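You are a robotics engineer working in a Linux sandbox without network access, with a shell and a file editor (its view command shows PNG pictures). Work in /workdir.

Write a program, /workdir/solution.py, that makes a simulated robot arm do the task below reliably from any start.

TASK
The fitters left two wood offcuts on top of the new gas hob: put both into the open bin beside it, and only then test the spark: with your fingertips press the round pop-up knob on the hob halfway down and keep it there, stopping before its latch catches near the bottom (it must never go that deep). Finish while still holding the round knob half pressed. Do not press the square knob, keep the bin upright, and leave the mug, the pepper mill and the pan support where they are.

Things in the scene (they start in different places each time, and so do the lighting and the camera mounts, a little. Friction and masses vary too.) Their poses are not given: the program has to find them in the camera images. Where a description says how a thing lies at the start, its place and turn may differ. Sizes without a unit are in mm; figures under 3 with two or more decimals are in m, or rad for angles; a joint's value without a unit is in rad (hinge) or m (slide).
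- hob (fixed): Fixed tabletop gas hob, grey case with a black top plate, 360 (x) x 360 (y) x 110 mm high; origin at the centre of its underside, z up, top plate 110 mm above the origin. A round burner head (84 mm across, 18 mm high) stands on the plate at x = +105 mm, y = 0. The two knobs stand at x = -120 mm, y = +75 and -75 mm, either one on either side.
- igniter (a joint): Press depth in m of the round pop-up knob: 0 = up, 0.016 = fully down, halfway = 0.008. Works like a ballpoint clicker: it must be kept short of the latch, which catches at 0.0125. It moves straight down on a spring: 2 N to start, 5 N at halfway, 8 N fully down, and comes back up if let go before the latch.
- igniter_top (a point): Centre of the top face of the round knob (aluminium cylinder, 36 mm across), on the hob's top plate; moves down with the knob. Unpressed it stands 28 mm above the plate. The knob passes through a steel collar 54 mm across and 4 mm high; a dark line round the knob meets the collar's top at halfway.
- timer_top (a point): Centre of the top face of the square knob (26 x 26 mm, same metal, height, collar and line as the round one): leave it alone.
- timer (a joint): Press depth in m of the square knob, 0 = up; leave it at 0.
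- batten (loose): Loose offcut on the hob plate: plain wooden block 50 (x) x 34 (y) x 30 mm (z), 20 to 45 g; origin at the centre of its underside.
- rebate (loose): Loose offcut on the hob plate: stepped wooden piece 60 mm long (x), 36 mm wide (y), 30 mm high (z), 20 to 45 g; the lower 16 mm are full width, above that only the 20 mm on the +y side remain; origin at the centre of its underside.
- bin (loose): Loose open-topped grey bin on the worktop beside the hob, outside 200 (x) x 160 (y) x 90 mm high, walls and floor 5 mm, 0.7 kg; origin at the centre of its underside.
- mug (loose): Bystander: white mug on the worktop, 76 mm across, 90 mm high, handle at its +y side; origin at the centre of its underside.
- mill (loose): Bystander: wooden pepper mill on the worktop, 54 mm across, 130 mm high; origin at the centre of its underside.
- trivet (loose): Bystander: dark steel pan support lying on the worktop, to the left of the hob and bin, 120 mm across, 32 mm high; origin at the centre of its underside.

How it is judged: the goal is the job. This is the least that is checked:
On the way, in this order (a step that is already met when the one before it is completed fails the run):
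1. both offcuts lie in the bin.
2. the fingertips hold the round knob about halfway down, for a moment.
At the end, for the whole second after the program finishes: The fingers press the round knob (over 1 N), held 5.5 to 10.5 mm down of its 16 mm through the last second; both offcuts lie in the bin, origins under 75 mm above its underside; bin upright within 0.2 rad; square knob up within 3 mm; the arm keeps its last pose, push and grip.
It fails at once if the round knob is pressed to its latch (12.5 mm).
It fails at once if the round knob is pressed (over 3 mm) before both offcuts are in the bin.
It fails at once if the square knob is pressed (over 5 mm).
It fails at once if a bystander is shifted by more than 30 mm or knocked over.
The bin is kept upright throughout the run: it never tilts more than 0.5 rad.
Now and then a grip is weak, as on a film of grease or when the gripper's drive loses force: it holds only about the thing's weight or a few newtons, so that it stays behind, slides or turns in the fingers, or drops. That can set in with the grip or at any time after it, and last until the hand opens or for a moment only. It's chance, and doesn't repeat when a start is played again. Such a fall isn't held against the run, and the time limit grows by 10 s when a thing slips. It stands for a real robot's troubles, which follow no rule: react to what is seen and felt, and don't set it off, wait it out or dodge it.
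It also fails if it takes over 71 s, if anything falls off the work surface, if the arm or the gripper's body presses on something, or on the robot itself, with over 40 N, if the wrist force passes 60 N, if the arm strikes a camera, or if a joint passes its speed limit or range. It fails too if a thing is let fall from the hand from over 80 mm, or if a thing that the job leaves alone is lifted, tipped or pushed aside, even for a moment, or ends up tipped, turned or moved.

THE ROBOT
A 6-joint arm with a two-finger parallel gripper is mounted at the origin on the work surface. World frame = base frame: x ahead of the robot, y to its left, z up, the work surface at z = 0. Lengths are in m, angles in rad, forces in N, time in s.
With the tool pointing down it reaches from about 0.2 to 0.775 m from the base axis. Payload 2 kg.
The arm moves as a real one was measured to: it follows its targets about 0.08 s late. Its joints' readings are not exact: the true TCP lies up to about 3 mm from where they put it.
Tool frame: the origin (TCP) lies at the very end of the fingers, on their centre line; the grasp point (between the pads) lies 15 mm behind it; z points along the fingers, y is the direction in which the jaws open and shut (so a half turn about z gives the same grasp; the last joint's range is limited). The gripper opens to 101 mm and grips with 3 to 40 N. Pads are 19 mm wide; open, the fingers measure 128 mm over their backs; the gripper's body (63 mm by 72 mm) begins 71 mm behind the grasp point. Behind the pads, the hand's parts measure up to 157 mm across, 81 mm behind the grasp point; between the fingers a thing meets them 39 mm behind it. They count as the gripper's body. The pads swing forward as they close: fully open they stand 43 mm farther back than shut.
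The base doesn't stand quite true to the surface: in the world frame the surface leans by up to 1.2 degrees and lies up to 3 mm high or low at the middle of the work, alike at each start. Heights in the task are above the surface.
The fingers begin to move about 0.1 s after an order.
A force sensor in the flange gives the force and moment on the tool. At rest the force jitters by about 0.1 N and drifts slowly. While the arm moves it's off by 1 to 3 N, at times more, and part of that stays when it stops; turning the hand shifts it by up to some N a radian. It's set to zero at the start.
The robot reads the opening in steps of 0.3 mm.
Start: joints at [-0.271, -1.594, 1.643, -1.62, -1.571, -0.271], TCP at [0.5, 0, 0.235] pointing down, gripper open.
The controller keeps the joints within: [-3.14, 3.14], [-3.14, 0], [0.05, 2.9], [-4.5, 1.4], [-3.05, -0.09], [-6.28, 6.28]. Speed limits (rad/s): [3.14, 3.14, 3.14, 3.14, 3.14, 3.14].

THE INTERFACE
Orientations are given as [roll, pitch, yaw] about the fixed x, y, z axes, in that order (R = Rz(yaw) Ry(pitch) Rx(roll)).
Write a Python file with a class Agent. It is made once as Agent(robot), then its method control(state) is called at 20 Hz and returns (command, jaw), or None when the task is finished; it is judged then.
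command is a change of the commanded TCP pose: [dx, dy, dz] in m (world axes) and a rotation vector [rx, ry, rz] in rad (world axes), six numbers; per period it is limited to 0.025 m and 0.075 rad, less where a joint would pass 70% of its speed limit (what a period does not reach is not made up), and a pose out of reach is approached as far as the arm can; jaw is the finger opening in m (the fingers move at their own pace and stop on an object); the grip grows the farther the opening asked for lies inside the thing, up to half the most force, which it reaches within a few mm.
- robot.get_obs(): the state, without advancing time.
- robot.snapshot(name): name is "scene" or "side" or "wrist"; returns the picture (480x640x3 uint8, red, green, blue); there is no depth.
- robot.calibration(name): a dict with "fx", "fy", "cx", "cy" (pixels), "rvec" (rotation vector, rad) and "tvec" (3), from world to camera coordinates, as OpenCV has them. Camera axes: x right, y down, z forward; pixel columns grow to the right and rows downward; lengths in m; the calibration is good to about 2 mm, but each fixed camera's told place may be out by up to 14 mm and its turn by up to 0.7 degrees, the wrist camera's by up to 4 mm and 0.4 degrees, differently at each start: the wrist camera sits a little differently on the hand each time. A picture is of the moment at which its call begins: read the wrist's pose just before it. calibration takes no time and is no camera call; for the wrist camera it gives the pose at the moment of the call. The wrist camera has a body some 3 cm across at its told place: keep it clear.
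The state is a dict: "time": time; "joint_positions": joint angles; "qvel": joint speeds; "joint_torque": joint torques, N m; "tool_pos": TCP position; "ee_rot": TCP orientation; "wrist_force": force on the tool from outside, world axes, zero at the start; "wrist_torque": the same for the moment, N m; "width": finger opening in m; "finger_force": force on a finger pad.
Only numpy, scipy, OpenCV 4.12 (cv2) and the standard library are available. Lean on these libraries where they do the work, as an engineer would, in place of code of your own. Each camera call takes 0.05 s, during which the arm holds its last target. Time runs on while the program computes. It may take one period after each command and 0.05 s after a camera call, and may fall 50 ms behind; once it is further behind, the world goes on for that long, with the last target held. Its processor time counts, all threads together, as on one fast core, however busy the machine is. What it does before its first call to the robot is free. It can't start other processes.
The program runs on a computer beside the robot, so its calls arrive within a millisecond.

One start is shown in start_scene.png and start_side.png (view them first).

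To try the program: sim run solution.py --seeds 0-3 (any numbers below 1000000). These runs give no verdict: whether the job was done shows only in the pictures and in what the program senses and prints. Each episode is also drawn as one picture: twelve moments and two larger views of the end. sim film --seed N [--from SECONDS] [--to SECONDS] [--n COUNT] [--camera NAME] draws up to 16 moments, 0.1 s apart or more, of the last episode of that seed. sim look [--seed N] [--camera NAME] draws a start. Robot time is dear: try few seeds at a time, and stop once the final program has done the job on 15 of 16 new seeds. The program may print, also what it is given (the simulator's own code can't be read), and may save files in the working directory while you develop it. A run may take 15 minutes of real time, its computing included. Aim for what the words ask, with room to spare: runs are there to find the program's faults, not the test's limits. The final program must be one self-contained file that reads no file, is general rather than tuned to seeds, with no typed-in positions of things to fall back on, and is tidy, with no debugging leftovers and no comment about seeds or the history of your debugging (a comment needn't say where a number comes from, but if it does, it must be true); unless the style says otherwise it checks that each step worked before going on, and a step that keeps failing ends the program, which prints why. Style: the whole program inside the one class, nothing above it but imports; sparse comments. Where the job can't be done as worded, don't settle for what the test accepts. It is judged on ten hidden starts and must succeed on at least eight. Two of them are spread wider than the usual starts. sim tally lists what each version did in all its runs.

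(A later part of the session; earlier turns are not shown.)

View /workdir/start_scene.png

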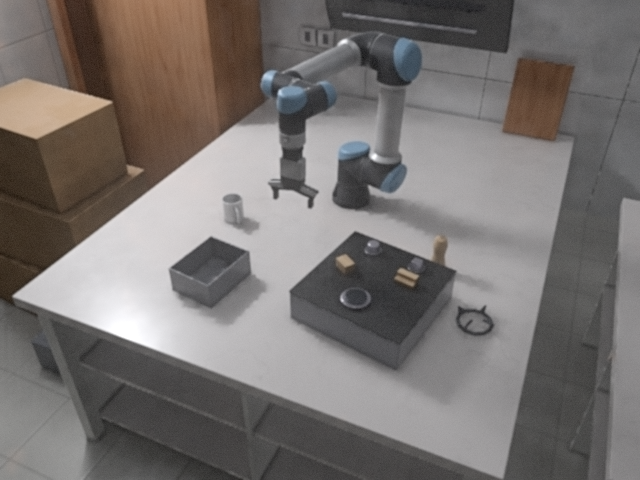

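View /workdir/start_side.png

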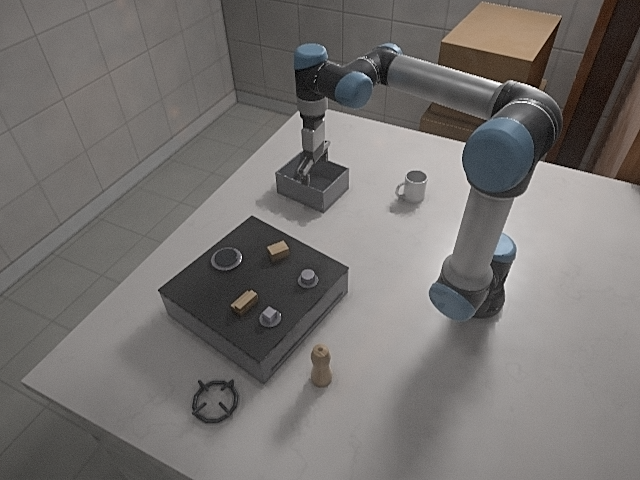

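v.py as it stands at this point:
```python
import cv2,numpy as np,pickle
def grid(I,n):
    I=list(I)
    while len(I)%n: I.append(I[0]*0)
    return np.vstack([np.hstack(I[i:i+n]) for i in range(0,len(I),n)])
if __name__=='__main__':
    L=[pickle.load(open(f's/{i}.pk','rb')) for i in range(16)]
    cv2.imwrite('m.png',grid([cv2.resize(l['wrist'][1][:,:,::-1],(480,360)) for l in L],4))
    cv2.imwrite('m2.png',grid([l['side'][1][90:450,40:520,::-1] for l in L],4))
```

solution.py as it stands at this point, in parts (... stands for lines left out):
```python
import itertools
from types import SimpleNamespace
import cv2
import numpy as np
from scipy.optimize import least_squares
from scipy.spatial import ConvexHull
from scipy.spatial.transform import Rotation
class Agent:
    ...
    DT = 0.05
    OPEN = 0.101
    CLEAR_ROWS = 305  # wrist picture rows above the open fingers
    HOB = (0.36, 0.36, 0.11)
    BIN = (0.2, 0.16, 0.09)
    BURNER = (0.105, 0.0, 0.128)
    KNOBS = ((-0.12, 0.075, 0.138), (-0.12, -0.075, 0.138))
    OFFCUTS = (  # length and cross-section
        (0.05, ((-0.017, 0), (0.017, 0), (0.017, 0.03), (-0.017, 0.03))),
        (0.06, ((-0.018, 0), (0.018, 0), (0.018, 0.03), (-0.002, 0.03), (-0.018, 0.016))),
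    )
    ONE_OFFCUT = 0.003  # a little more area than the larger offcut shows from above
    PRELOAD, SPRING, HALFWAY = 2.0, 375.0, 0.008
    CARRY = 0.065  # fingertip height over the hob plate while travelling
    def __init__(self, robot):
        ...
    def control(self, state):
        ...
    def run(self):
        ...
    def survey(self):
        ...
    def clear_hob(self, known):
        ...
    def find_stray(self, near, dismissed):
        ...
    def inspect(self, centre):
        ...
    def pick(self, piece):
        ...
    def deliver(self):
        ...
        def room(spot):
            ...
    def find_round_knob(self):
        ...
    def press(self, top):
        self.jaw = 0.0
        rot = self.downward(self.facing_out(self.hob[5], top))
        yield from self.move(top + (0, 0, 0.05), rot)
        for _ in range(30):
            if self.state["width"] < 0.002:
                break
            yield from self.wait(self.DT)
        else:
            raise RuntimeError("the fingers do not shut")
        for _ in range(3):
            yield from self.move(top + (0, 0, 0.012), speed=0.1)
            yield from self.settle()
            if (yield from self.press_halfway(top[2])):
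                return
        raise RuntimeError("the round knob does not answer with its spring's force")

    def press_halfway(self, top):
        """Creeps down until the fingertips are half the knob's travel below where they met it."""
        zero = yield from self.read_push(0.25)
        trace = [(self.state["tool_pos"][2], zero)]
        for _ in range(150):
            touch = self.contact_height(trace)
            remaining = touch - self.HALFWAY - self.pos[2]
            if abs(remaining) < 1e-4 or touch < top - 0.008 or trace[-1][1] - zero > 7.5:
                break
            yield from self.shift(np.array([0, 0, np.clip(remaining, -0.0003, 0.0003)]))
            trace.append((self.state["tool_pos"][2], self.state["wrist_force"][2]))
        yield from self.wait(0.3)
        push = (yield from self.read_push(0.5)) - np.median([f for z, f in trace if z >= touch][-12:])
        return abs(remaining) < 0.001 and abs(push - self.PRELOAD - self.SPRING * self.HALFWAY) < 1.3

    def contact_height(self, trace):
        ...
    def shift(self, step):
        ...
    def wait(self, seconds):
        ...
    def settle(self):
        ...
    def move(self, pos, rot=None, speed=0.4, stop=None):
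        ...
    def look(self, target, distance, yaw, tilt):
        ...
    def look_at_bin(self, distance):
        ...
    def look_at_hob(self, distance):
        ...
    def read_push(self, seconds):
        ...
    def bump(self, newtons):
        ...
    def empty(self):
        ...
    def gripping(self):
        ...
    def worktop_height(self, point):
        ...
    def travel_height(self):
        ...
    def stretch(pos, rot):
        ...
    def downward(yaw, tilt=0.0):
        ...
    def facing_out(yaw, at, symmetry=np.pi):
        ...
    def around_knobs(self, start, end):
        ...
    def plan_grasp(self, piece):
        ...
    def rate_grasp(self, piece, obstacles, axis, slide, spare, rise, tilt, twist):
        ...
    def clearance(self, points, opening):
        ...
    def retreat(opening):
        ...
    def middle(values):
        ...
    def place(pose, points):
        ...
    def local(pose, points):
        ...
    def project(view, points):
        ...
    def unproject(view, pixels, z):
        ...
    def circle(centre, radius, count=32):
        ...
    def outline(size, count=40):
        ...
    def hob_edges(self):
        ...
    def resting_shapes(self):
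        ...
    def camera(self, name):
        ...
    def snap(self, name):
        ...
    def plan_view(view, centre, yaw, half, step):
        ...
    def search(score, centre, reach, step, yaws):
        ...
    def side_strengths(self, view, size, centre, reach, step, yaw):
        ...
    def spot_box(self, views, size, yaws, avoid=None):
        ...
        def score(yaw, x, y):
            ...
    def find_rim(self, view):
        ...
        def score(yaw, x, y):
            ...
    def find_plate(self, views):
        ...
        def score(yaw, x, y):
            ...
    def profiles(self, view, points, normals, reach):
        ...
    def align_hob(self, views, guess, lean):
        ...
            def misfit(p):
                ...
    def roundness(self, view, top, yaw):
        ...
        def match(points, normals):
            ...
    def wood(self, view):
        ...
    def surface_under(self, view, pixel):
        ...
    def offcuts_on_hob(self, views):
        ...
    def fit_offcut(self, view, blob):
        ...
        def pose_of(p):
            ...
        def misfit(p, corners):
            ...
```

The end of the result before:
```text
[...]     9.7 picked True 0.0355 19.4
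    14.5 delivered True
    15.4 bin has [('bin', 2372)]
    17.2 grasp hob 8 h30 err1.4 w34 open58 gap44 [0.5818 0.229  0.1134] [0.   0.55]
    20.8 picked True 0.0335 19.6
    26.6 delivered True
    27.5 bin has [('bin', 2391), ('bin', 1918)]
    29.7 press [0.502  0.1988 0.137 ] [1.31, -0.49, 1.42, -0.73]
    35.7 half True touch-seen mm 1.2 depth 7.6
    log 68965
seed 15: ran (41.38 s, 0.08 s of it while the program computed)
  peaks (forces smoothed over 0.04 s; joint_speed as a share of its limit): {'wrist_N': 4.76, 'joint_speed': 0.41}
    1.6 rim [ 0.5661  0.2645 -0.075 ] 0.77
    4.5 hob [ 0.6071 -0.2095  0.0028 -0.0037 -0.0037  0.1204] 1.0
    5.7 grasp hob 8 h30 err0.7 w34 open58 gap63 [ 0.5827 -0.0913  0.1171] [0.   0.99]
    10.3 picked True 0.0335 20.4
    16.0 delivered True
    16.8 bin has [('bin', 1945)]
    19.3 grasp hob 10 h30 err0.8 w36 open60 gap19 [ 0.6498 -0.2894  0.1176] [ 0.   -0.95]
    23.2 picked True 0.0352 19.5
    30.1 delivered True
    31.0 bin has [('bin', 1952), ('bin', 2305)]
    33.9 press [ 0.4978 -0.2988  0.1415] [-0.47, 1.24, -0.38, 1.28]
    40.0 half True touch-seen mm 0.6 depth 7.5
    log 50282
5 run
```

```bash
cd /workdir; python3 -c "
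import pickle,numpy as np
np.set_printoptions(precision=4,suppress=True,linewidth=200)
T=pickle.load(open('r/52863.pk','rb'))['T']
for a,b in ((24.2,25.5),(31.8,33.1)): print(T[(T[:,0]>a)&(T[:,0]<b)][:,[0,3,6,7,8,9,10,11,12]])
"; sim film --seed 9 --from 23.5 --to 26 --n 12 --camera wrist
```

```text
[[24.2333  0.1103  0.1102 -0.5954 -1.3226 -0.4752  0.0579  0.      0.058 ]
 [24.2833  0.1102  0.1102 -0.7142 -1.3715  0.0295  0.0579  0.      0.    ]
 [24.3333  0.1102  0.1102 -0.9266 -1.5348  0.0326  0.0579  0.      0.    ]
 [24.3833  0.1102  0.1102 -0.6231 -1.6597  0.0876  0.0579  0.      0.    ]
 [24.4333  0.1102  0.1102 -1.0144 -1.3626 -0.2315  0.0528  0.      0.    ]
 [24.4833  0.1102  0.1102 -0.7061 -1.4412 -0.4057  0.0466  0.      0.    ]
 [24.5333  0.1102  0.1102 -0.7584 -1.3682 -0.2417  0.0403  0.      0.    ]
 [24.5833  0.1102  0.1102 -0.884  -1.7951  0.5753  0.0341  1.3157  0.    ]
 [24.6333  0.1103  0.1102 -0.4671 -1.2605  1.0099  0.0335 20.1817  0.    ]
 [24.6833  0.1104  0.1102 -0.7759 -1.2099  1.5444  0.0335 20.1961  0.    ]
 [24.7333  0.1103  0.1102 -0.478  -1.3737  1.5771  0.0335 20.1953  0.    ]
 [24.7833  0.1103  0.1111 -0.4705 -1.3635  0.4422  0.0335 20.0643  0.    ]
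 [24.8333  0.1103  0.1137 -1.1662 -1.2882 -0.7293  0.0338  5.8199  0.    ]
 [24.8833  0.1108  0.1179 -1.0312 -1.0916 -1.3636  0.0341  1.3175  0.    ]
 [24.9333  0.1126  0.1235 -1.7462 -1.4763 -1.7962  0.0341  0.7993  0.    ]
 [24.9833  0.116   0.1301 -0.7697 -1.0918 -1.6371  0.0341  0.6846  0.    ]
 [25.0333  0.1208  0.1373 -0.8929 -1.257  -1.254   0.0341  0.5946  0.    ]
 [25.0833  0.1269  0.1448 -1.0233 -0.8901 -0.9823  0.0341  0.6075  0.    ]
 [25.1333  0.1337  0.152  -1.0616 -0.5821 -0.4468  0.0338  0.5078  0.    ]
 [25.1833  0.141   0.1586 -1.2188 -1.2185 -0.2263  0.0287  0.      0.    ]
 [25.2333  0.1483  0.1642 -0.6355 -1.4151 -0.634   0.0187  0.      0.    ]
 [25.2833  0.1552  0.1684 -1.0833 -1.1799 -0.2196  0.0085  0.      0.    ]
 [25.3333  0.1613  0.1711 -1.3005 -1.4058 -0.3432  0.0006  0.      0.    ]
 [25.3833  0.1662  0.172  -1.4072 -1.2168  0.4588  0.      0.      0.    ]
 [25.4333  0.1696  0.172  -0.8146 -2.0585  0.5437 -0.      0.      0.    ]
 [25.4833  0.1714  0.172  -0.4518 -1.5847  0.0625 -0.      0.      0.    ]]
[[31.8333  0.1106  0.1102 -1.503  -1.8572 -0.3914  0.0579  0.      0.058 ]
 [31.8833  0.1103  0.1102 -0.9601 -1.5797 -0.4054  0.0579  0.      0.058 ]
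 [31.9333  0.1102  0.1102 -1.0697 -1.6478 -0.3124  0.0579  0.      0.    ]
 [31.9833  0.1102  0.1102 -1.04   -1.5219 -0.244   0.0579  0.      0.    ]
 [32.0333  0.1102  0.1102 -1.0565 -1.3993 -0.52    0.0579  0.      0.    ]
 [32.0833  0.1102  0.1102 -0.9131 -1.5446 -0.5843  0.0528  0.      0.    ]
 [32.1333  0.1102  0.1102 -0.59   -1.4922 -0.6872  0.0466  0.      0.    ]
 [32.1833  0.1102  0.1102 -0.9102 -1.3532 -0.6049  0.0403  0.      0.    ]
 [32.2333  0.1102  0.1102 -1.0195 -2.127   0.179   0.0341  1.2407  0.    ]
 [32.2833  0.1104  0.1102 -0.6338 -1.3252  0.4752  0.0335 20.2274  0.    ]
 [32.3333  0.1103  0.1102 -1.0622 -1.2606  0.861   0.0335 20.2653  0.    ]
 [32.3833  0.1103  0.1102 -0.697  -1.3461  0.8369  0.0335 20.264   0.    ]
 [32.4333  0.1103  0.1111 -0.9265 -1.5134 -0.3271  0.0338 12.4574  0.    ]
 [32.4833  0.1103  0.1137 -0.8078 -1.3613 -1.0657  0.0341  2.4692  0.    ]
 [32.5333  0.1108  0.1179 -1.5142 -0.8293 -1.1548  0.0341  0.7896  0.    ]
 [32.5833  0.1126  0.1235 -1.5144 -1.1665 -1.2943  0.0341  0.6072  0.    ]
 [32.6333  0.116   0.1301 -1.4254 -0.8507 -1.5802  0.0341  0.5322  0.    ]
 [32.6833  0.1208  0.1373 -0.7675 -1.2249 -1.0141  0.0341  0.485   0.    ]
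 [32.7333  0.1269  0.1448 -0.7086 -2.0539 -1.541   0.0341  0.4864  0.    ]
 [32.7833  0.1337  0.152  -0.6181 -2.2702 -1.2685  0.0338  0.3976  0.    ]
 [32.8333  0.141   0.1586  0.113  -1.2431 -1.4007  0.0301  0.      0.    ]
 [32.8833  0.1483  0.1642 -0.0792 -2.2706 -0.7686  0.0204  0.      0.    ]
 [32.9333  0.1552  0.1684 -1.2026 -1.9769 -1.1363  0.0102  0.      0.    ]
 [32.9833  0.1613  0.1711 -1.0442 -1.4857  0.4769  0.0011  0.      0.    ]
 [33.0333  0.1661  0.172  -0.2428 -0.7155  0.052   0.      0.      0.    ]
 [33.0833  0.1696  0.172  -0.7477 -1.838  -0.127  -0.      0.      0.    ]]
picture: /workdir/pics/part_1_9.png
```

View /workdir/pics/part_1_9.png

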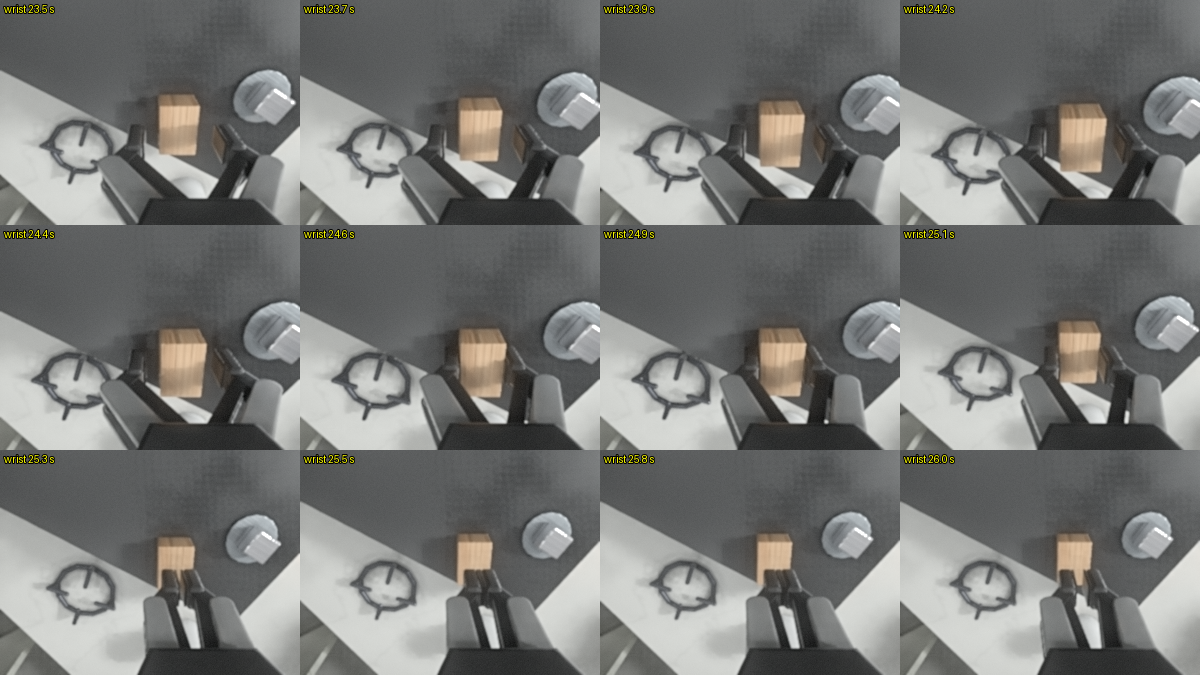

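```bash
cd /workdir; python3 - <<'E'
s=open('solution.py').read()
def rep(a,b):
    global s
    assert s.count(a)==1,a
    s=s.replace(a,b)
rep('''        return abs(remaining) < 0.001 and abs(push - self.PRELOAD - self.SPRING * self.HALFWAY) < 1.3
''','''        if abs(remaining) > 0.001 or abs(push - self.PRELOAD - self.SPRING * self.HALFWAY) > 1.3:
            return False
        depth = touch - self.state["tool_pos"][2]
        print(f"Both offcuts are in the bin; holding the round knob {depth * 1000:.1f} mm down with {push:.1f} N")
        return True
''')
rep('''            raise RuntimeError("the fingers do not shut")
        for''','''            raise RuntimeError("the fingers do not shut")

        for''')
open('solution.py','w').write(s)
E
sed -n 1,330p solution.py; sim run solution.py --seeds 100-107 | grep -v printed
```

```text
import itertools
from types import SimpleNamespace

import cv2
import numpy as np
from scipy.optimize import least_squares
from scipy.spatial import ConvexHull
from scipy.spatial.transform import Rotation


class Agent:
    """Puts both offcuts in the bin, then holds the round knob half pressed.

    A pose is (x, y, z, roll, pitch, yaw). The steps are generators that yield
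    one command per control period and raise RuntimeError when they give up.
    """

    DT = 0.05
    OPEN = 0.101
    CLEAR_ROWS = 305  # wrist picture rows above the open fingers
    HOB = (0.36, 0.36, 0.11)
    BIN = (0.2, 0.16, 0.09)
    BURNER = (0.105, 0.0, 0.128)
    KNOBS = ((-0.12, 0.075, 0.138), (-0.12, -0.075, 0.138))
    OFFCUTS = (  # length and cross-section
        (0.05, ((-0.017, 0), (0.017, 0), (0.017, 0.03), (-0.017, 0.03))),
        (0.06, ((-0.018, 0), (0.018, 0), (0.018, 0.03), (-0.002, 0.03), (-0.018, 0.016))),
    )
    ONE_OFFCUT = 0.003  # a little more area than the larger offcut shows from above
    PRELOAD, SPRING, HALFWAY = 2.0, 375.0, 0.008
    CARRY = 0.065  # fingertip height over the hob plate while travelling

    def __init__(self, robot):
        cv2.setNumThreads(1)
        self.robot = robot
        self.shapes = self.resting_shapes()
        self.jaw = self.OPEN
        self.in_bin = []
        self.job = self.run()

    def control(self, state):
        self.state = state
        try:
            return next(self.job), self.jaw
        except StopIteration:
            return None
        except RuntimeError as why:
            print(f"Stopped at {state['time']:.1f} s: {why}")
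            return None

    # The job

    def run(self):
        self.pos = np.array(self.state["tool_pos"])
        self.rot = Rotation.from_euler("xyz", self.state["ee_rot"])
        R, centre = self.camera("wrist")[1:]
        self.lens = self.rot.inv().apply(centre - self.pos)
        self.gaze = self.rot.inv().apply(R.T @ [0, -np.sin(0.15), np.cos(0.15)])

        views = yield from self.survey()
        yield from self.clear_hob(self.offcuts_on_hob(views))
        knob = yield from self.find_round_knob()
        yield from self.press(knob)

    def survey(self):
        fixed = [self.snap("scene"), self.snap("side")]
        self.hob = self.spot_box(fixed, self.HOB, np.arange(-0.79, 0.79, 0.05))
        self.bin = self.spot_box(fixed, self.BIN, np.arange(-1.57, 1.57, 0.1), avoid=self.hob)

        for attempt in range(3):
            pose, contrast = self.find_rim((yield from self.look_at_bin(0.46 - 0.03 * attempt)))
            if contrast > 0.5:
                self.bin = pose
                break
        else:
            raise RuntimeError("the bin's rim cannot be made out")

        for attempt in range(3):
            views = yield from self.look_at_hob(0.48 - 0.03 * attempt)
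            pose, support = self.align_hob(views, self.find_plate(views), lean=0.01)
            if support > 0.6:
                self.hob = pose
                self.bin[2] = self.worktop_height(self.bin[:3])
                return views
        raise RuntimeError("the hob's outline cannot be made out")

    def clear_hob(self, known):
        """Bins the offcuts at the known places, then looks for any that is still missing."""
        last_seen, dismissed = self.hob[:2], []
        for _ in range(10):
            place = known.pop(0) if known else (yield from self.find_stray(last_seen, dismissed))
            piece = yield from self.inspect(place)
            if piece is None:
                dismissed.append(place)
            elif not (yield from self.pick(piece)):
                known.append(piece.centre)
                last_seen = piece.centre[:2]
            else:
                if not (yield from self.deliver()):
                    last_seen = self.state["tool_pos"][:2]
                view = yield from self.look_at_bin(0.4)
                self.in_bin = [b for b in self.wood(view) if b.on == "bin"]

            area = sum(b.area for b in self.in_bin) / self.ONE_OFFCUT
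            if area > 1.25 or not known and (area > 1 or len(self.in_bin) > 1):
                return
        raise RuntimeError("the offcuts could not both be put in the bin")

    def find_stray(self, near, dismissed):
        between = (self.hob[:2] + 2 * self.bin[:2]) / 3
        for xy in (near, between, self.hob[:2] + (0.08, 0), self.hob[:2] - (0.08, 0),
                   near + (0.16, 0), near - (0.16, 0), self.bin[:2]):
            xy = xy * np.clip(np.linalg.norm(xy), 0.35, 0.8) / np.linalg.norm(xy)
            view = yield from self.look(np.r_[xy, 0.03], 0.52, np.arctan2(xy[1], xy[0]), 0.26)
            found = [b.centre for b in self.wood(view)
                     if b.on != "bin" and (b.on == "hob" or b.whole and b.area < 1.3 * self.ONE_OFFCUT
                                           and all(np.linalg.norm(b.centre - d) > 0.05 for d in dismissed))]
            if found:
                return min(found, key=lambda centre: np.linalg.norm(centre[:2] - near))
        raise RuntimeError("an offcut is not in the bin and cannot be found")

    def inspect(self, centre):
        """Looks at an offcut from close by; returns its fitted shape and pose."""
        best = None
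        for turn in (0, 0.7, -0.7):
            distance = 0.27 + max(0, self.HOB[2] - centre[2])
            view = yield from self.look(centre, distance, np.arctan2(centre[1], centre[0]) + turn, 0.1)
            blobs = [b for b in self.wood(view) if b.on != "bin"]
            near = [b for b in blobs if np.linalg.norm(b.centre - centre) < 0.12]
            if not near:
                break
            blob = min(near, key=lambda b: np.linalg.norm(b.centre - centre))
            centre = blob.centre
            if not blob.whole:
                continue
            piece = self.fit_offcut(view, blob)
            piece.neighbours = [b.rim for b in blobs if b is not blob]
            if best is None or piece.error < best.error:
                best = piece
            if best.error < 0.002:
                break
        return best if best and best.error < (0.008 if best.on == "hob" else 0.0022) else None

    def pick(self, piece):
        grasp = self.plan_grasp(piece)
        along = grasp.rot.apply([0, 0, 1])
        above = grasp.pos - along * (self.travel_height() - grasp.pos[2]) / -along[2]
        self.jaw = grasp.opening
        yield from self.move(above, grasp.rot)
        speed = 0.2 if grasp.gap > 0.006 else 0.07
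        if not (yield from self.move(grasp.pos - 0.04 * along, speed=speed, stop=self.bump(12))):
            yield from self.move(above, speed=0.2)
            return False
        yield from self.settle()
        if not (yield from self.move(grasp.pos, speed=0.05, stop=self.bump(8))):
            yield from self.move(self.state["tool_pos"] - 0.005 * along, speed=0.1)
        yield from self.wait(0.1)

        self.jaw = 0.0
        pushed = self.bump(10)
        for tick in range(20):
            yield from self.shift(-0.001 * along * pushed())
            if tick > 5 and (self.gripping() or self.empty()):
                break
        yield from self.wait(0.15)
        if abs(self.state["width"] - grasp.width) < 0.02:
            yield from self.move(above, speed=0.15)
            yield from self.wait(0.1 if self.gripping() else 0.4)
            if not self.empty():
                return True
        self.jaw = grasp.opening
        yield from self.wait(0.4)
        yield from self.move(above, speed=0.2)
        return False

    def deliver(self):
        """Carries the held offcut to the bin and sets it down; False if it was lost on the way."""
        def room(spot):
            return min((np.linalg.norm(b.centre[:2] - spot[:2]) for b in self.in_bin), default=1)

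        spot = max((self.place(self.bin, (x, 0, 0.022)) for x in (-0.042, 0.042)), key=room)
        if room(spot) < 0.06:
            spot[2] += 0.03
        rot = self.downward(self.facing_out(self.bin[5], spot))
        height = self.travel_height()
        for xy in self.around_knobs(self.pos[:2], spot[:2]):
            if not (yield from self.move(np.r_[xy, height], rot, speed=0.25, stop=self.empty)):
                return False
        for goal, speed in ((spot + (0, 0, 0.035), 0.2), (spot, 0.06)):
            yield from self.wait(0.1)
            bumped = self.bump(8)
            if not (yield from self.move(goal, speed=speed, stop=lambda: self.empty() or bumped())):
                yield from self.move(self.state["tool_pos"] + (0, 0, 0.003), speed=0.1)
        delivered = not self.empty()
        if delivered and self.pos[2] > spot[2] + 0.04:
            raise RuntimeError("something blocks the way down into the bin")
        self.jaw = self.state["width"] + 0.014
        yield from self.wait(0.4)
        yield from self.move(np.r_[self.pos[:2], height], speed=0.3)
        return delivered

    def find_round_knob(self):
        votes = []
        for y, turn, tilt in ((0, 0, 0.2), (0.04, 0, 0), (-0.04, 0, 0), (0, 0.4, 0.3), (0, -0.4, 0.3)):
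            target = self.place(self.hob, (-0.12, y, 0.138))
            yaw = self.facing_out(self.hob[5], target) + turn
            view = yield from self.look(target, 0.27, yaw, tilt)
            pose, support = self.align_hob([view], self.hob, lean=0.001)
            if support < 0.5:
                continue
            tops = [self.place(pose, knob) for knob in self.KNOBS]
            votes.append([self.roundness(view, top, pose[5]) for top in tops])
            first, second = np.mean(votes, axis=0)
            if len(votes) > 1 and max(first, second) > 0.3 and abs(first - second) > 0.7:
                return tops[int(second > first)]
        raise RuntimeError("the round knob cannot be told from the square one")

    def press(self, top):
        self.jaw = 0.0
        rot = self.downward(self.facing_out(self.hob[5], top))
        yield from self.move(top + (0, 0, 0.05), rot)
        for _ in range(30):
            if self.state["width"] < 0.002:
                break
            yield from self.wait(self.DT)
        else:
            raise RuntimeError("the fingers do not shut")

        for _ in range(3):
            yield from self.move(top + (0, 0, 0.012), speed=0.1)
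            yield from self.settle()
            if (yield from self.press_halfway(top[2])):
                return
        raise RuntimeError("the round knob does not answer with its spring's force")

    def press_halfway(self, top):
        """Creeps down until the fingertips are half the knob's travel below where they met it."""
        zero = yield from self.read_push(0.25)
        trace = [(self.state["tool_pos"][2], zero)]
        for _ in range(150):
            touch = self.contact_height(trace)
            remaining = touch - self.HALFWAY - self.pos[2]
            if abs(remaining) < 1e-4 or touch < top - 0.008 or trace[-1][1] - zero > 7.5:
                break
            yield from self.shift(np.array([0, 0, np.clip(remaining, -0.0003, 0.0003)]))
            trace.append((self.state["tool_pos"][2], self.state["wrist_force"][2]))
        yield from self.wait(0.3)
        push = (yield from self.read_push(0.5)) - np.median([f for z, f in trace if z >= touch][-12:])
        if abs(remaining) > 0.001 or abs(push - self.PRELOAD - self.SPRING * self.HALFWAY) > 1.3:
            return False
        depth = touch - self.state["tool_pos"][2]
        print(f"Both offcuts are in the bin; holding the round knob {depth * 1000:.1f} mm down with {push:.1f} N")
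        return True

    def contact_height(self, trace):
        """Where the spring's step and ramp best fit (height, force) readings, whatever the sensor's bias."""
        z, force = np.transpose(trace)
        heights = np.arange(z.min(), z[0] + 1e-9, 1e-4)
        depth = heights[:, None] - z
        return heights[(force - (depth > 0) * (self.PRELOAD + self.SPRING * depth)).var(axis=1).argmin()]

    # Motion

    def shift(self, step):
        self.pos = self.pos + step
        yield np.r_[step, 0, 0, 0]

    def wait(self, seconds):
        for _ in range(round(seconds / self.DT)):
            yield np.zeros(6)

    def settle(self):
        """Lets the arm come to rest and takes its pose as the commanded one."""
        yield from self.wait(0.25)
        self.pos = np.array(self.state["tool_pos"])
        self.rot = Rotation.from_euler("xyz", self.state["ee_rot"])

    def move(self, pos, rot=None, speed=0.4, stop=None):
        """Eased straight move with the given peak speed; False if `stop` cut it short."""
        way = pos - self.pos
        turn = np.zeros(3) if rot is None else (rot * self.rot.inv()).as_rotvec()
        length = np.linalg.norm(way)
        seconds = max(np.pi / 2 * max(length / speed, np.linalg.norm(turn) / 1.3), 1.6 * np.sqrt(length), 0.1)
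        for share in np.diff(-np.cos(np.linspace(0, np.pi, int(seconds / self.DT) + 2)) / 2):
            if stop and stop():
                return False
            self.pos = self.pos + share * way
            self.rot = Rotation.from_rotvec(share * turn) * self.rot
            yield share * np.r_[way, turn]
        return True

    def look(self, target, distance, yaw, tilt):
        """Takes a wrist picture with the target in the middle of the part the hand leaves clear."""
        self.jaw = self.OPEN
        while True:
            rot = self.downward(yaw, tilt)
            pos = target - rot.apply(distance * self.gaze + self.lens)
            if self.stretch(pos, rot) < 0.76 or tilt > 0.7:
                break
            tilt += 0.05
        yield from self.move(pos, rot)
        yield from self.settle()
        return self.snap("wrist")

    def look_at_bin(self, distance):
        target = self.place(self.bin, (0, 0, self.BIN[2]))
        return (yield from self.look(target, distance, self.facing_out(self.bin[5], target), 0.26))

    def look_at_hob(self, distance):
        yaw = self.facing_out(self.hob[5], self.hob, np.pi / 2)
        centre = self.place(self.hob, (0, 0, self.HOB[2]))
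        views = []
        for ahead, tilt in ((0.07, 0.4), (-0.06, 0.2)):
            target = centre + ahead * np.array([np.cos(yaw), np.sin(yaw), 0])
            views.append((yield from self.look(target, distance, yaw, tilt)))
        return views

    def read_push(self, seconds):
        readings = []
        for command in self.wait(seconds):
            yield command
            readings.append(self.state["wrist_force"][2])
        return np.mean(readings)

    def bump(self, newtons):
        zero = np.array(self.state["wrist_force"])
        return lambda: np.linalg.norm(self.state["wrist_force"] - zero) > newtons

    def empty(self):
        return self.state["width"] < 0.01
seed 100: ran (44.68 s, 0.28 s of it while the program computed)
  peaks (forces smoothed over 0.04 s; joint_speed as a share of its limit): {'wrist_N': 4.86, 'joint_speed': 0.44}
    Both offcuts are in the bin; holding the round knob 7.6 mm down with 4.0 N
seed 101: ran (38.68 s, 0.12 s of it while the program computed)
  peaks (forces smoothed over 0.04 s; joint_speed as a share of its limit): {'wrist_N': 4.99, 'joint_speed': 0.38}
    Both offcuts are in the bin; holding the round knob 7.7 mm down with 4.8 N
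seed 102: ran (42.98 s, 0.13 s of it while the program computed)
  peaks (forces smoothed over 0.04 s; joint_speed as a share of its limit): {'wrist_N': 4.84, 'joint_speed': 0.58}
    Both offcuts are in the bin; holding the round knob 7.7 mm down with 4.6 N
seed 103: ran (44.91 s, 0.16 s of it while the program computed)
  peaks (forces smoothed over 0.04 s; joint_speed as a share of its limit): {'wrist_N': 5.07, 'joint_speed': 0.44}
    Both offcuts are in the bin; holding the round knob 7.7 mm down with 4.9 N
seed 104: ran (44.48 s, 0.18 s of it while the program computed)
  peaks (forces smoothed over 0.04 s; joint_speed as a share of its limit): {'wrist_N': 4.93, 'joint_speed': 0.45}
    Both offcuts are in the bin; holding the round knob 7.7 mm down with 4.4 N
seed 105: ran (39.93 s, 0.18 s of it while the program computed)
  peaks (forces smoothed over 0.04 s; joint_speed as a share of its limit): {'wrist_N': 4.83, 'joint_speed': 0.42}
    Both offcuts are in the bin; holding the round knob 7.7 mm down with 4.7 N
seed 106: ran (39.47 s, 0.12 s of it while the program computed)
  peaks (forces smoothed over 0.04 s; joint_speed as a share of its limit): {'wrist_N': 4.96, 'joint_speed': 0.44}
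    Both offcuts are in the bin; holding the round knob 7.6 mm down with 4.5 N
seed 107: ran (40.68 s, 0.13 s of it while the program computed)
  peaks (forces smoothed over 0.04 s; joint_speed as a share of its limit): {'wrist_N': 4.89, 'joint_speed': 0.42}
    Both offcuts are in the bin; holding the round knob 7.7 mm down with 4.4 N
seed 100 drawn, picture: /workdir/pics/film_49_100.png
seed 101 drawn, picture: /workdir/pics/film_49_101.png
seed 102 drawn, picture: /workdir/pics/film_49_102.png
seed 103 drawn, picture: /workdir/pics/film_49_103.png
seed 104 drawn, picture: /workdir/pics/film_49_104.png
seed 105 drawn, picture: /workdir/pics/film_49_105.png
seed 106 drawn, picture: /workdir/pics/film_49_106.png
seed 107 drawn, picture: /workdir/pics/film_49_107.png
8 run
```

```bash
cd /workdir; sim run solution.py --seeds 108-115 | grep -v -e printed -e drawn; python3 -c "
import cv2,glob,numpy as np
from v import grid
I=[]
for s in range(100,116):
    im=cv2.imread(glob.glob(f'pics/film_*_{s}.png')[0])
    o=np.hstack([im[825:1035,200:480],cv2.resize(im[735:1085,690:1100],(246,210),interpolation=cv2.INTER_AREA)]);cv2.putText(o,str(s),(5,20),0,.6,(0,255,255),2);I.append(o)
cv2.imwrite('m.png',grid(I,4))
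J=[]
for s in range(100,116):
    im=cv2.imread(glob.glob(f'pics/film_*_{s}.png')[0])
    a=im[60:190,40:260];b=im[510:640,940:1160]
    J.append(cv2.resize(np.hstack([a,b]),None,fx=1.2,fy=1.2))
cv2.imwrite('m2.png',grid(J,4))"; sim tally
```

View /workdir/m.png

View /workdir/m2.png

```text
seed 108: ran (39.06 s, 0.11 s of it while the program computed)
  peaks (forces smoothed over 0.04 s; joint_speed as a share of its limit): {'wrist_N': 4.77, 'joint_speed': 0.41}
    Both offcuts are in the bin; holding the round knob 7.6 mm down with 4.6 N
seed 109: ran (38.55 s, 0.2 s of it while the program computed)
  peaks (forces smoothed over 0.04 s; joint_speed as a share of its limit): {'wrist_N': 5.03, 'joint_speed': 0.51}
    Both offcuts are in the bin; holding the round knob 7.7 mm down with 4.8 N
seed 110: ran (41.93 s, 0.13 s of it while the program computed)
  peaks (forces smoothed over 0.04 s; joint_speed as a share of its limit): {'wrist_N': 4.85, 'joint_speed': 0.41}
    Both offcuts are in the bin; holding the round knob 7.6 mm down with 4.7 N
seed 111: ran (50.61 s, 0.11 s of it while the program computed)
  peaks (forces smoothed over 0.04 s; joint_speed as a share of its limit): {'wrist_N': 4.77, 'joint_speed': 0.44}
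    Both offcuts are in the bin; holding the round knob 7.6 mm down with 4.5 N
seed 112: ran (50.38 s, 0.23 s of it while the program computed)
  peaks (forces smoothed over 0.04 s; joint_speed as a share of its limit): {'wrist_N': 4.85, 'joint_speed': 0.39}
    Both offcuts are in the bin; holding the round knob 7.6 mm down with 5.2 N
seed 113: ran (38.88 s, 0.07 s of it while the program computed)
  peaks (forces smoothed over 0.04 s; joint_speed as a share of its limit): {'wrist_N': 4.75, 'joint_speed': 0.42}
    Both offcuts are in the bin; holding the round knob 7.6 mm down with 4.5 N
seed 114: ran (37.23 s, 0.23 s of it while the program computed)
  peaks (forces smoothed over 0.04 s; joint_speed as a share of its limit): {'wrist_N': 4.95, 'joint_speed': 0.35}
    Both offcuts are in the bin; holding the round knob 7.7 mm down with 4.4 N
seed 115: ran (40.36 s, 0.16 s of it while the program computed)
  peaks (forces smoothed over 0.04 s; joint_speed as a share of its limit): {'wrist_N': 4.91, 'joint_speed': 0.42}
    Both offcuts are in the bin; holding the round knob 7.7 mm down with 4.7 N
8 run
version 1, probe.py: 1 runs, on seeds 1; peak wrist force 2 N, highest fall 0 mm, largest shift of a thing to be left alone 0 mm
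version 2, probe0.py: 16 runs, on seeds 0-15; peak wrist force 0 N, highest fall 0 mm, largest shift of a thing to be left alone 0 mm
version 3, probe1.py: 6 runs, on seeds 0,2,6,9,14-15; peak wrist force 1 N, highest fall 0 mm, largest shift of a thing to be left alone 0 mm
version 4, dev.py: 2 runs, on seeds 0-1; peak wrist force 5 N, highest fall 12 mm, largest shift of a thing to be left alone 0 mm
version 5, dev.py: 11 runs, on seeds 2-7,9,11-12,14-15; peak wrist force 11 N, highest fall 9 mm, largest shift of a thing to be left alone 0 mm
version 6, dev2.py: 5 runs, on seeds 3,8,10,13; peak wrist force 5 N, highest fall 146 mm, largest shift of a thing to be left alone 0 mm
version 7, solution.py as it stands: 16 runs, on seeds 100-115; peak wrist force 5 N, highest fall 12 mm, largest shift of a thing to be left alone 0 mm
```

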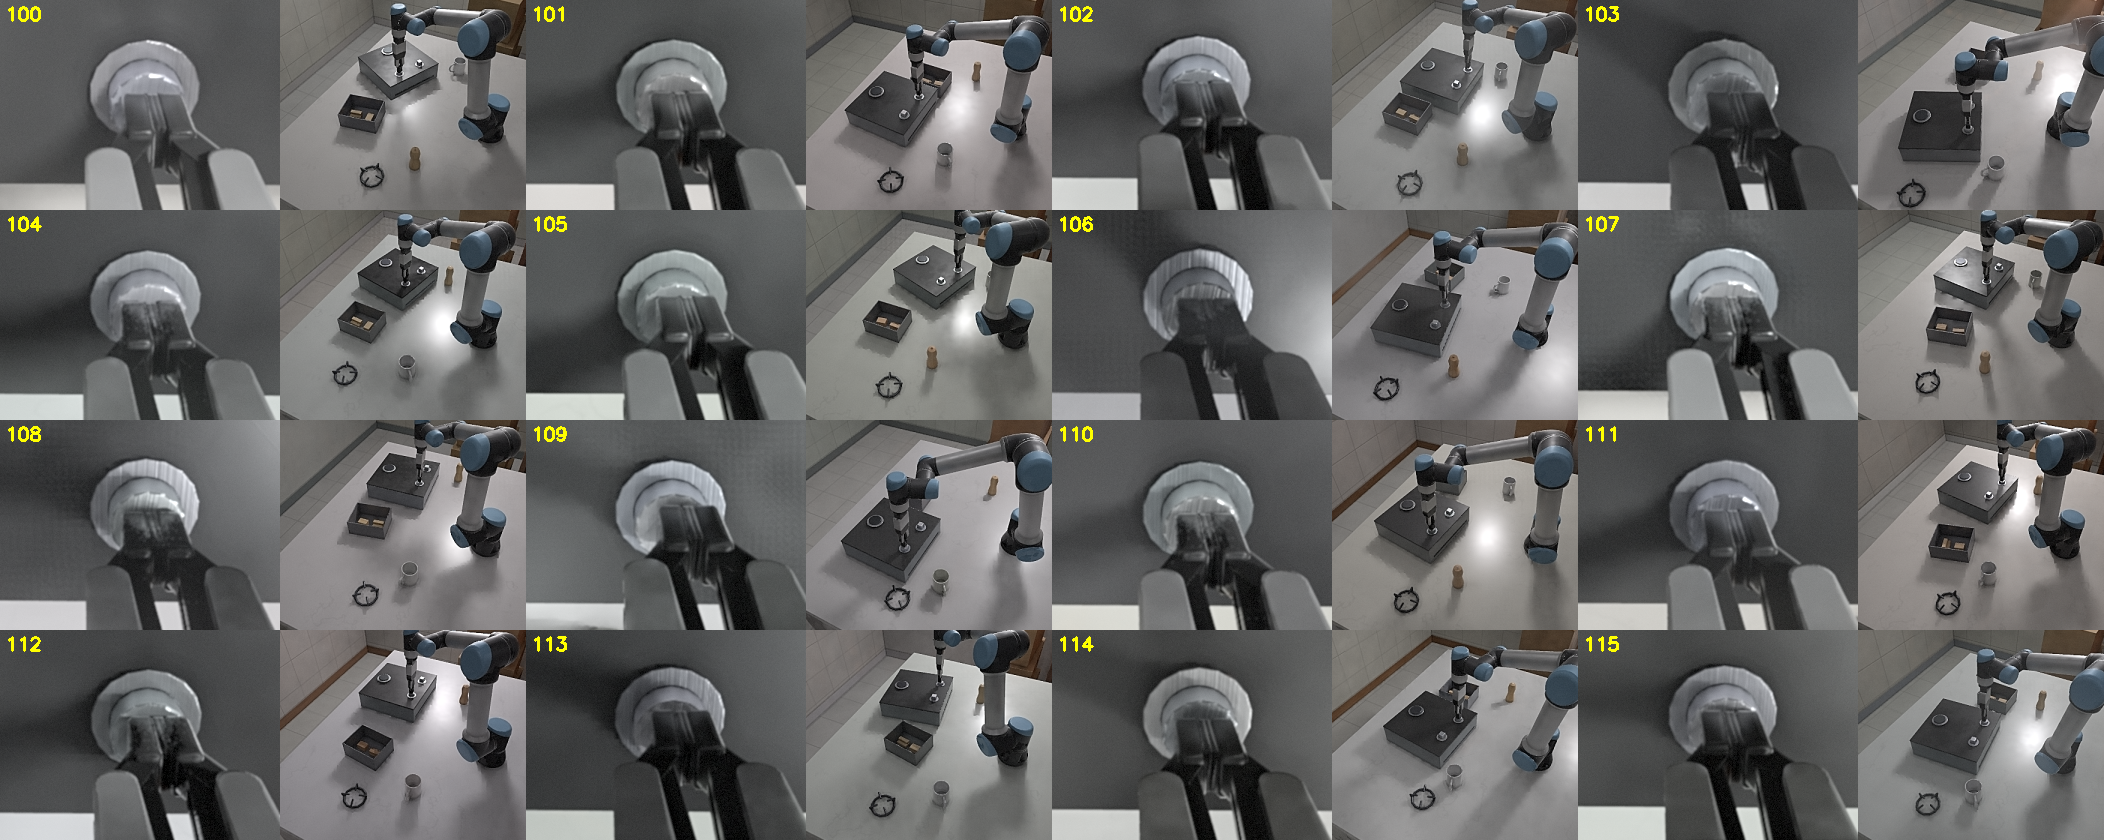

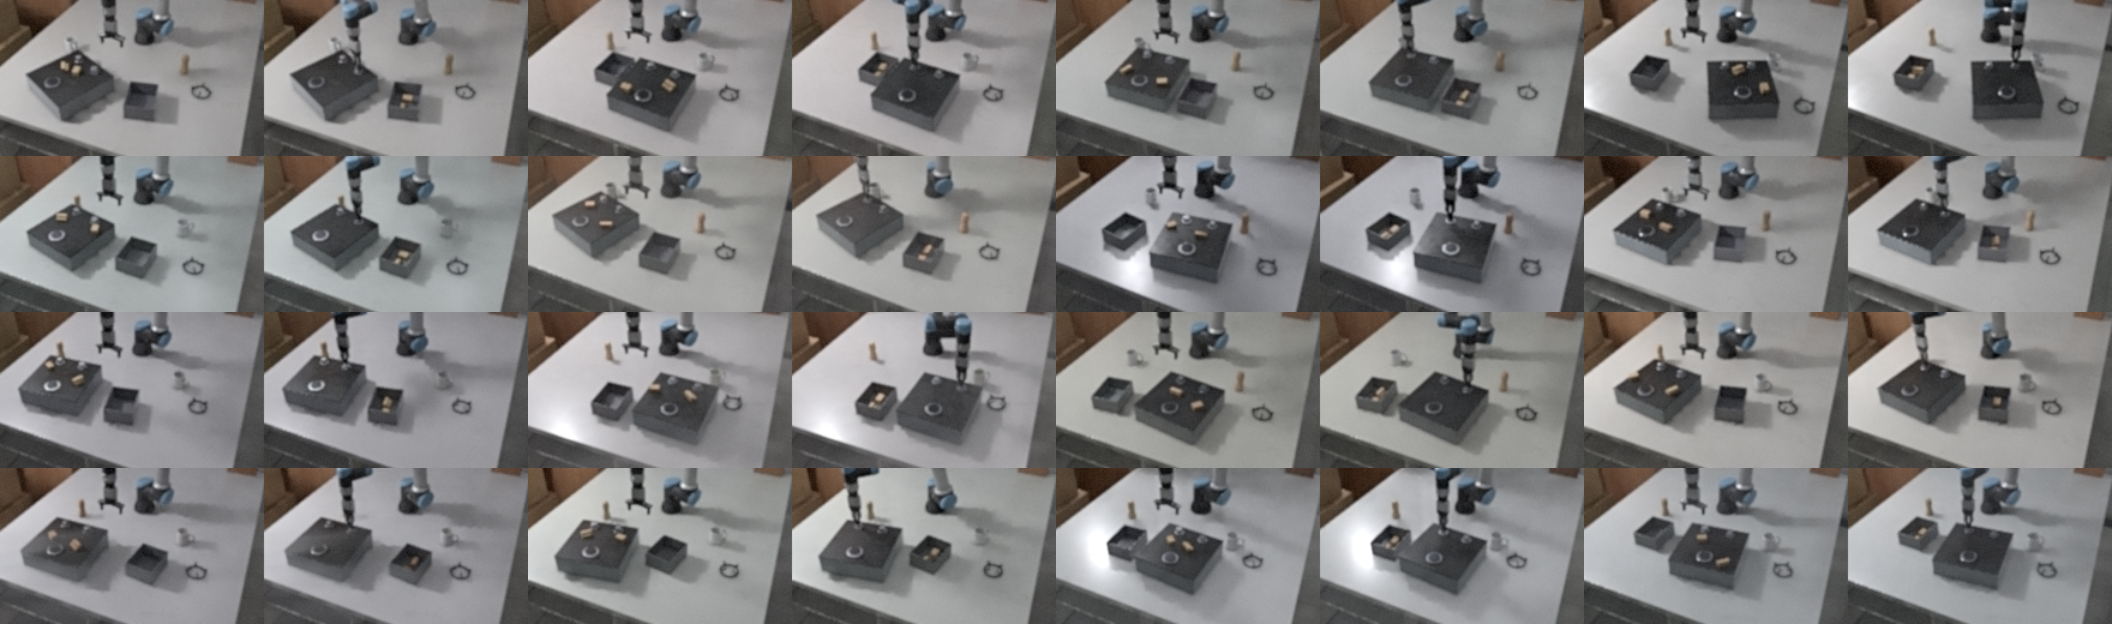

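```bash
cd /workdir; sim film --seed 111 --from 5 --to 42 --n 16 --camera wrist; sim film --seed 112 --from 5 --to 42 --n 16 --camera wrist; python3 -c "
import cv2,glob,numpy as np
cv2.imwrite('m.png',np.hstack([cv2.imread(glob.glob(f'pics/part_*_{s}.png')[0]) for s in (111,112)]))"; sed -n '330,$p' solution.py | grep -n '#'
```

View /workdir/m.png

```text
picture: /workdir/pics/part_2_111.png
picture: /workdir/pics/part_3_112.png
28:    # Planning
85:    # Geometry
144:    # Vision
206:                total = total + cv2.dilate(edges, np.ones((7, 7))) + 0.1 * edges  # the cameras disagree a little
```

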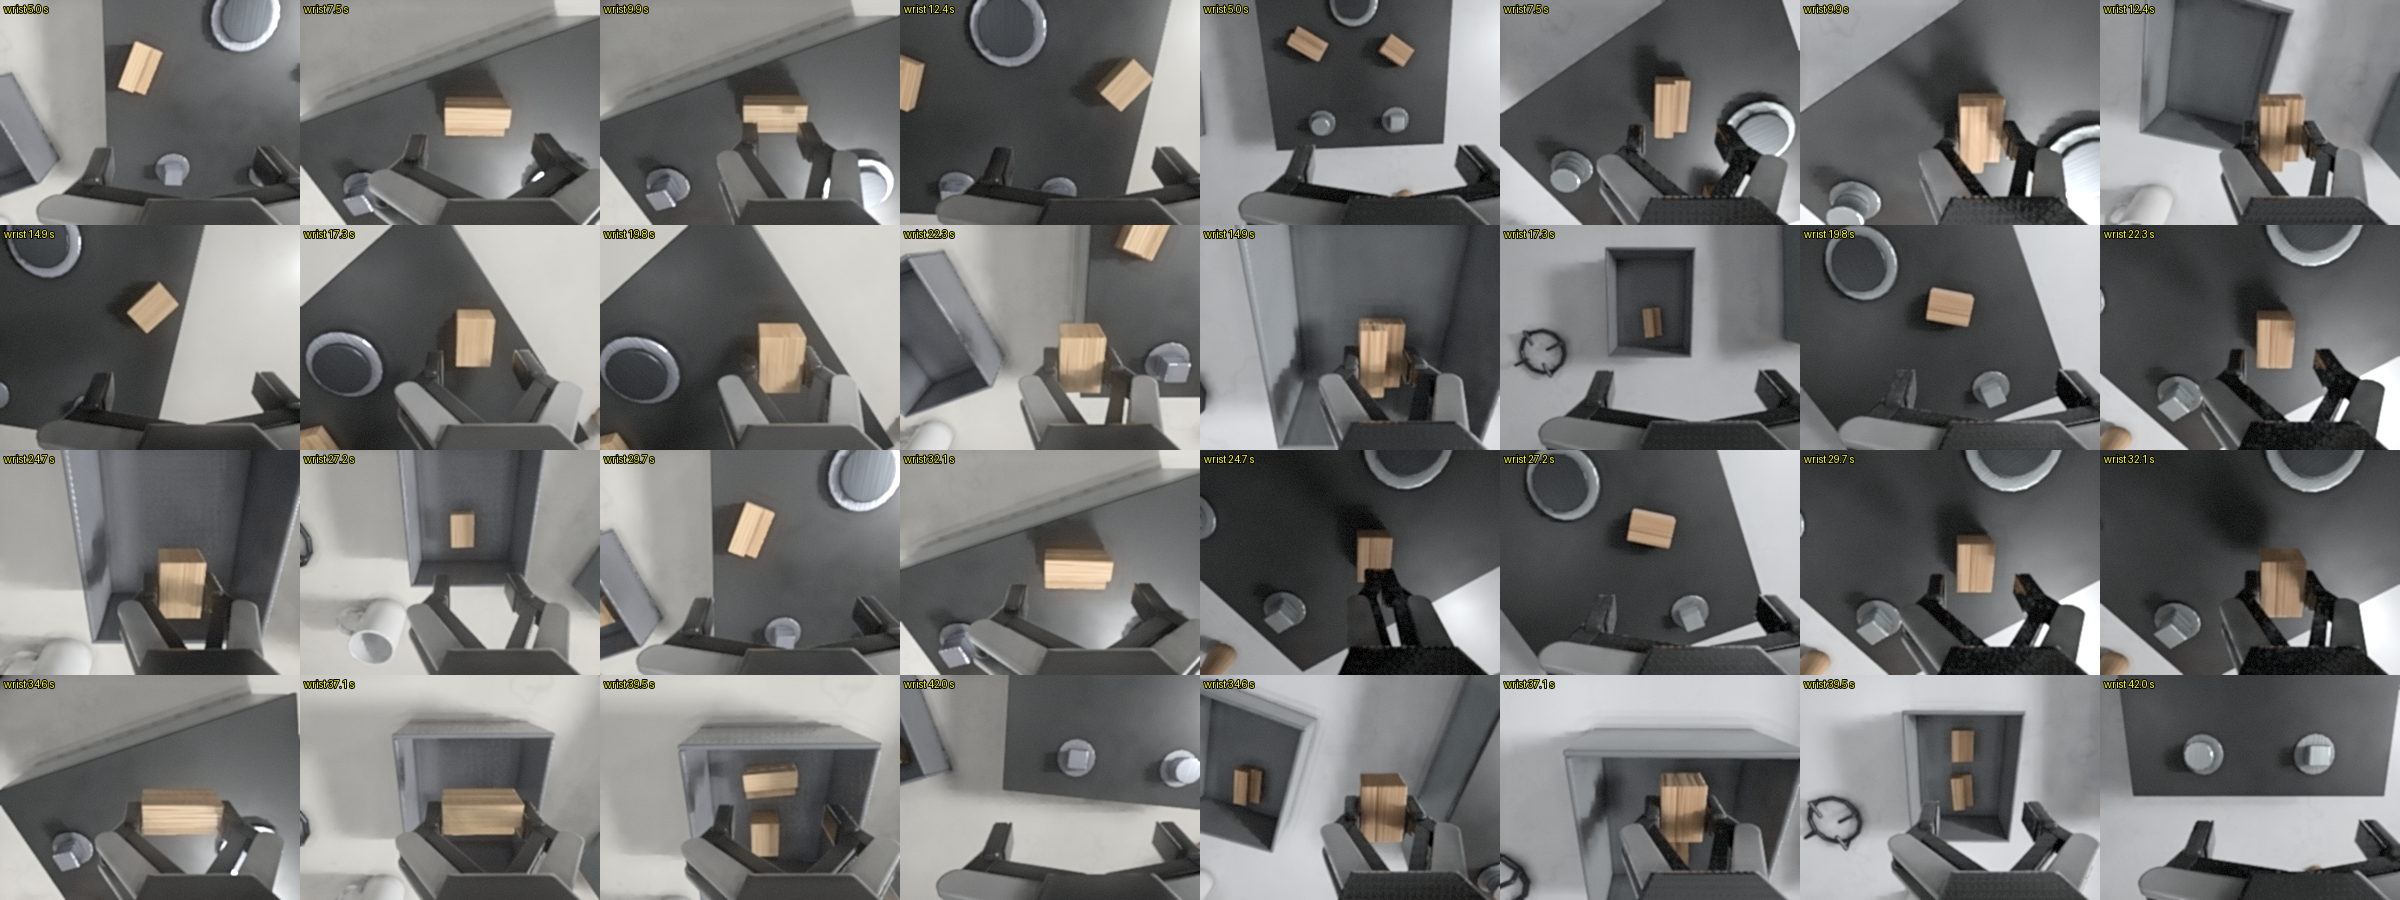

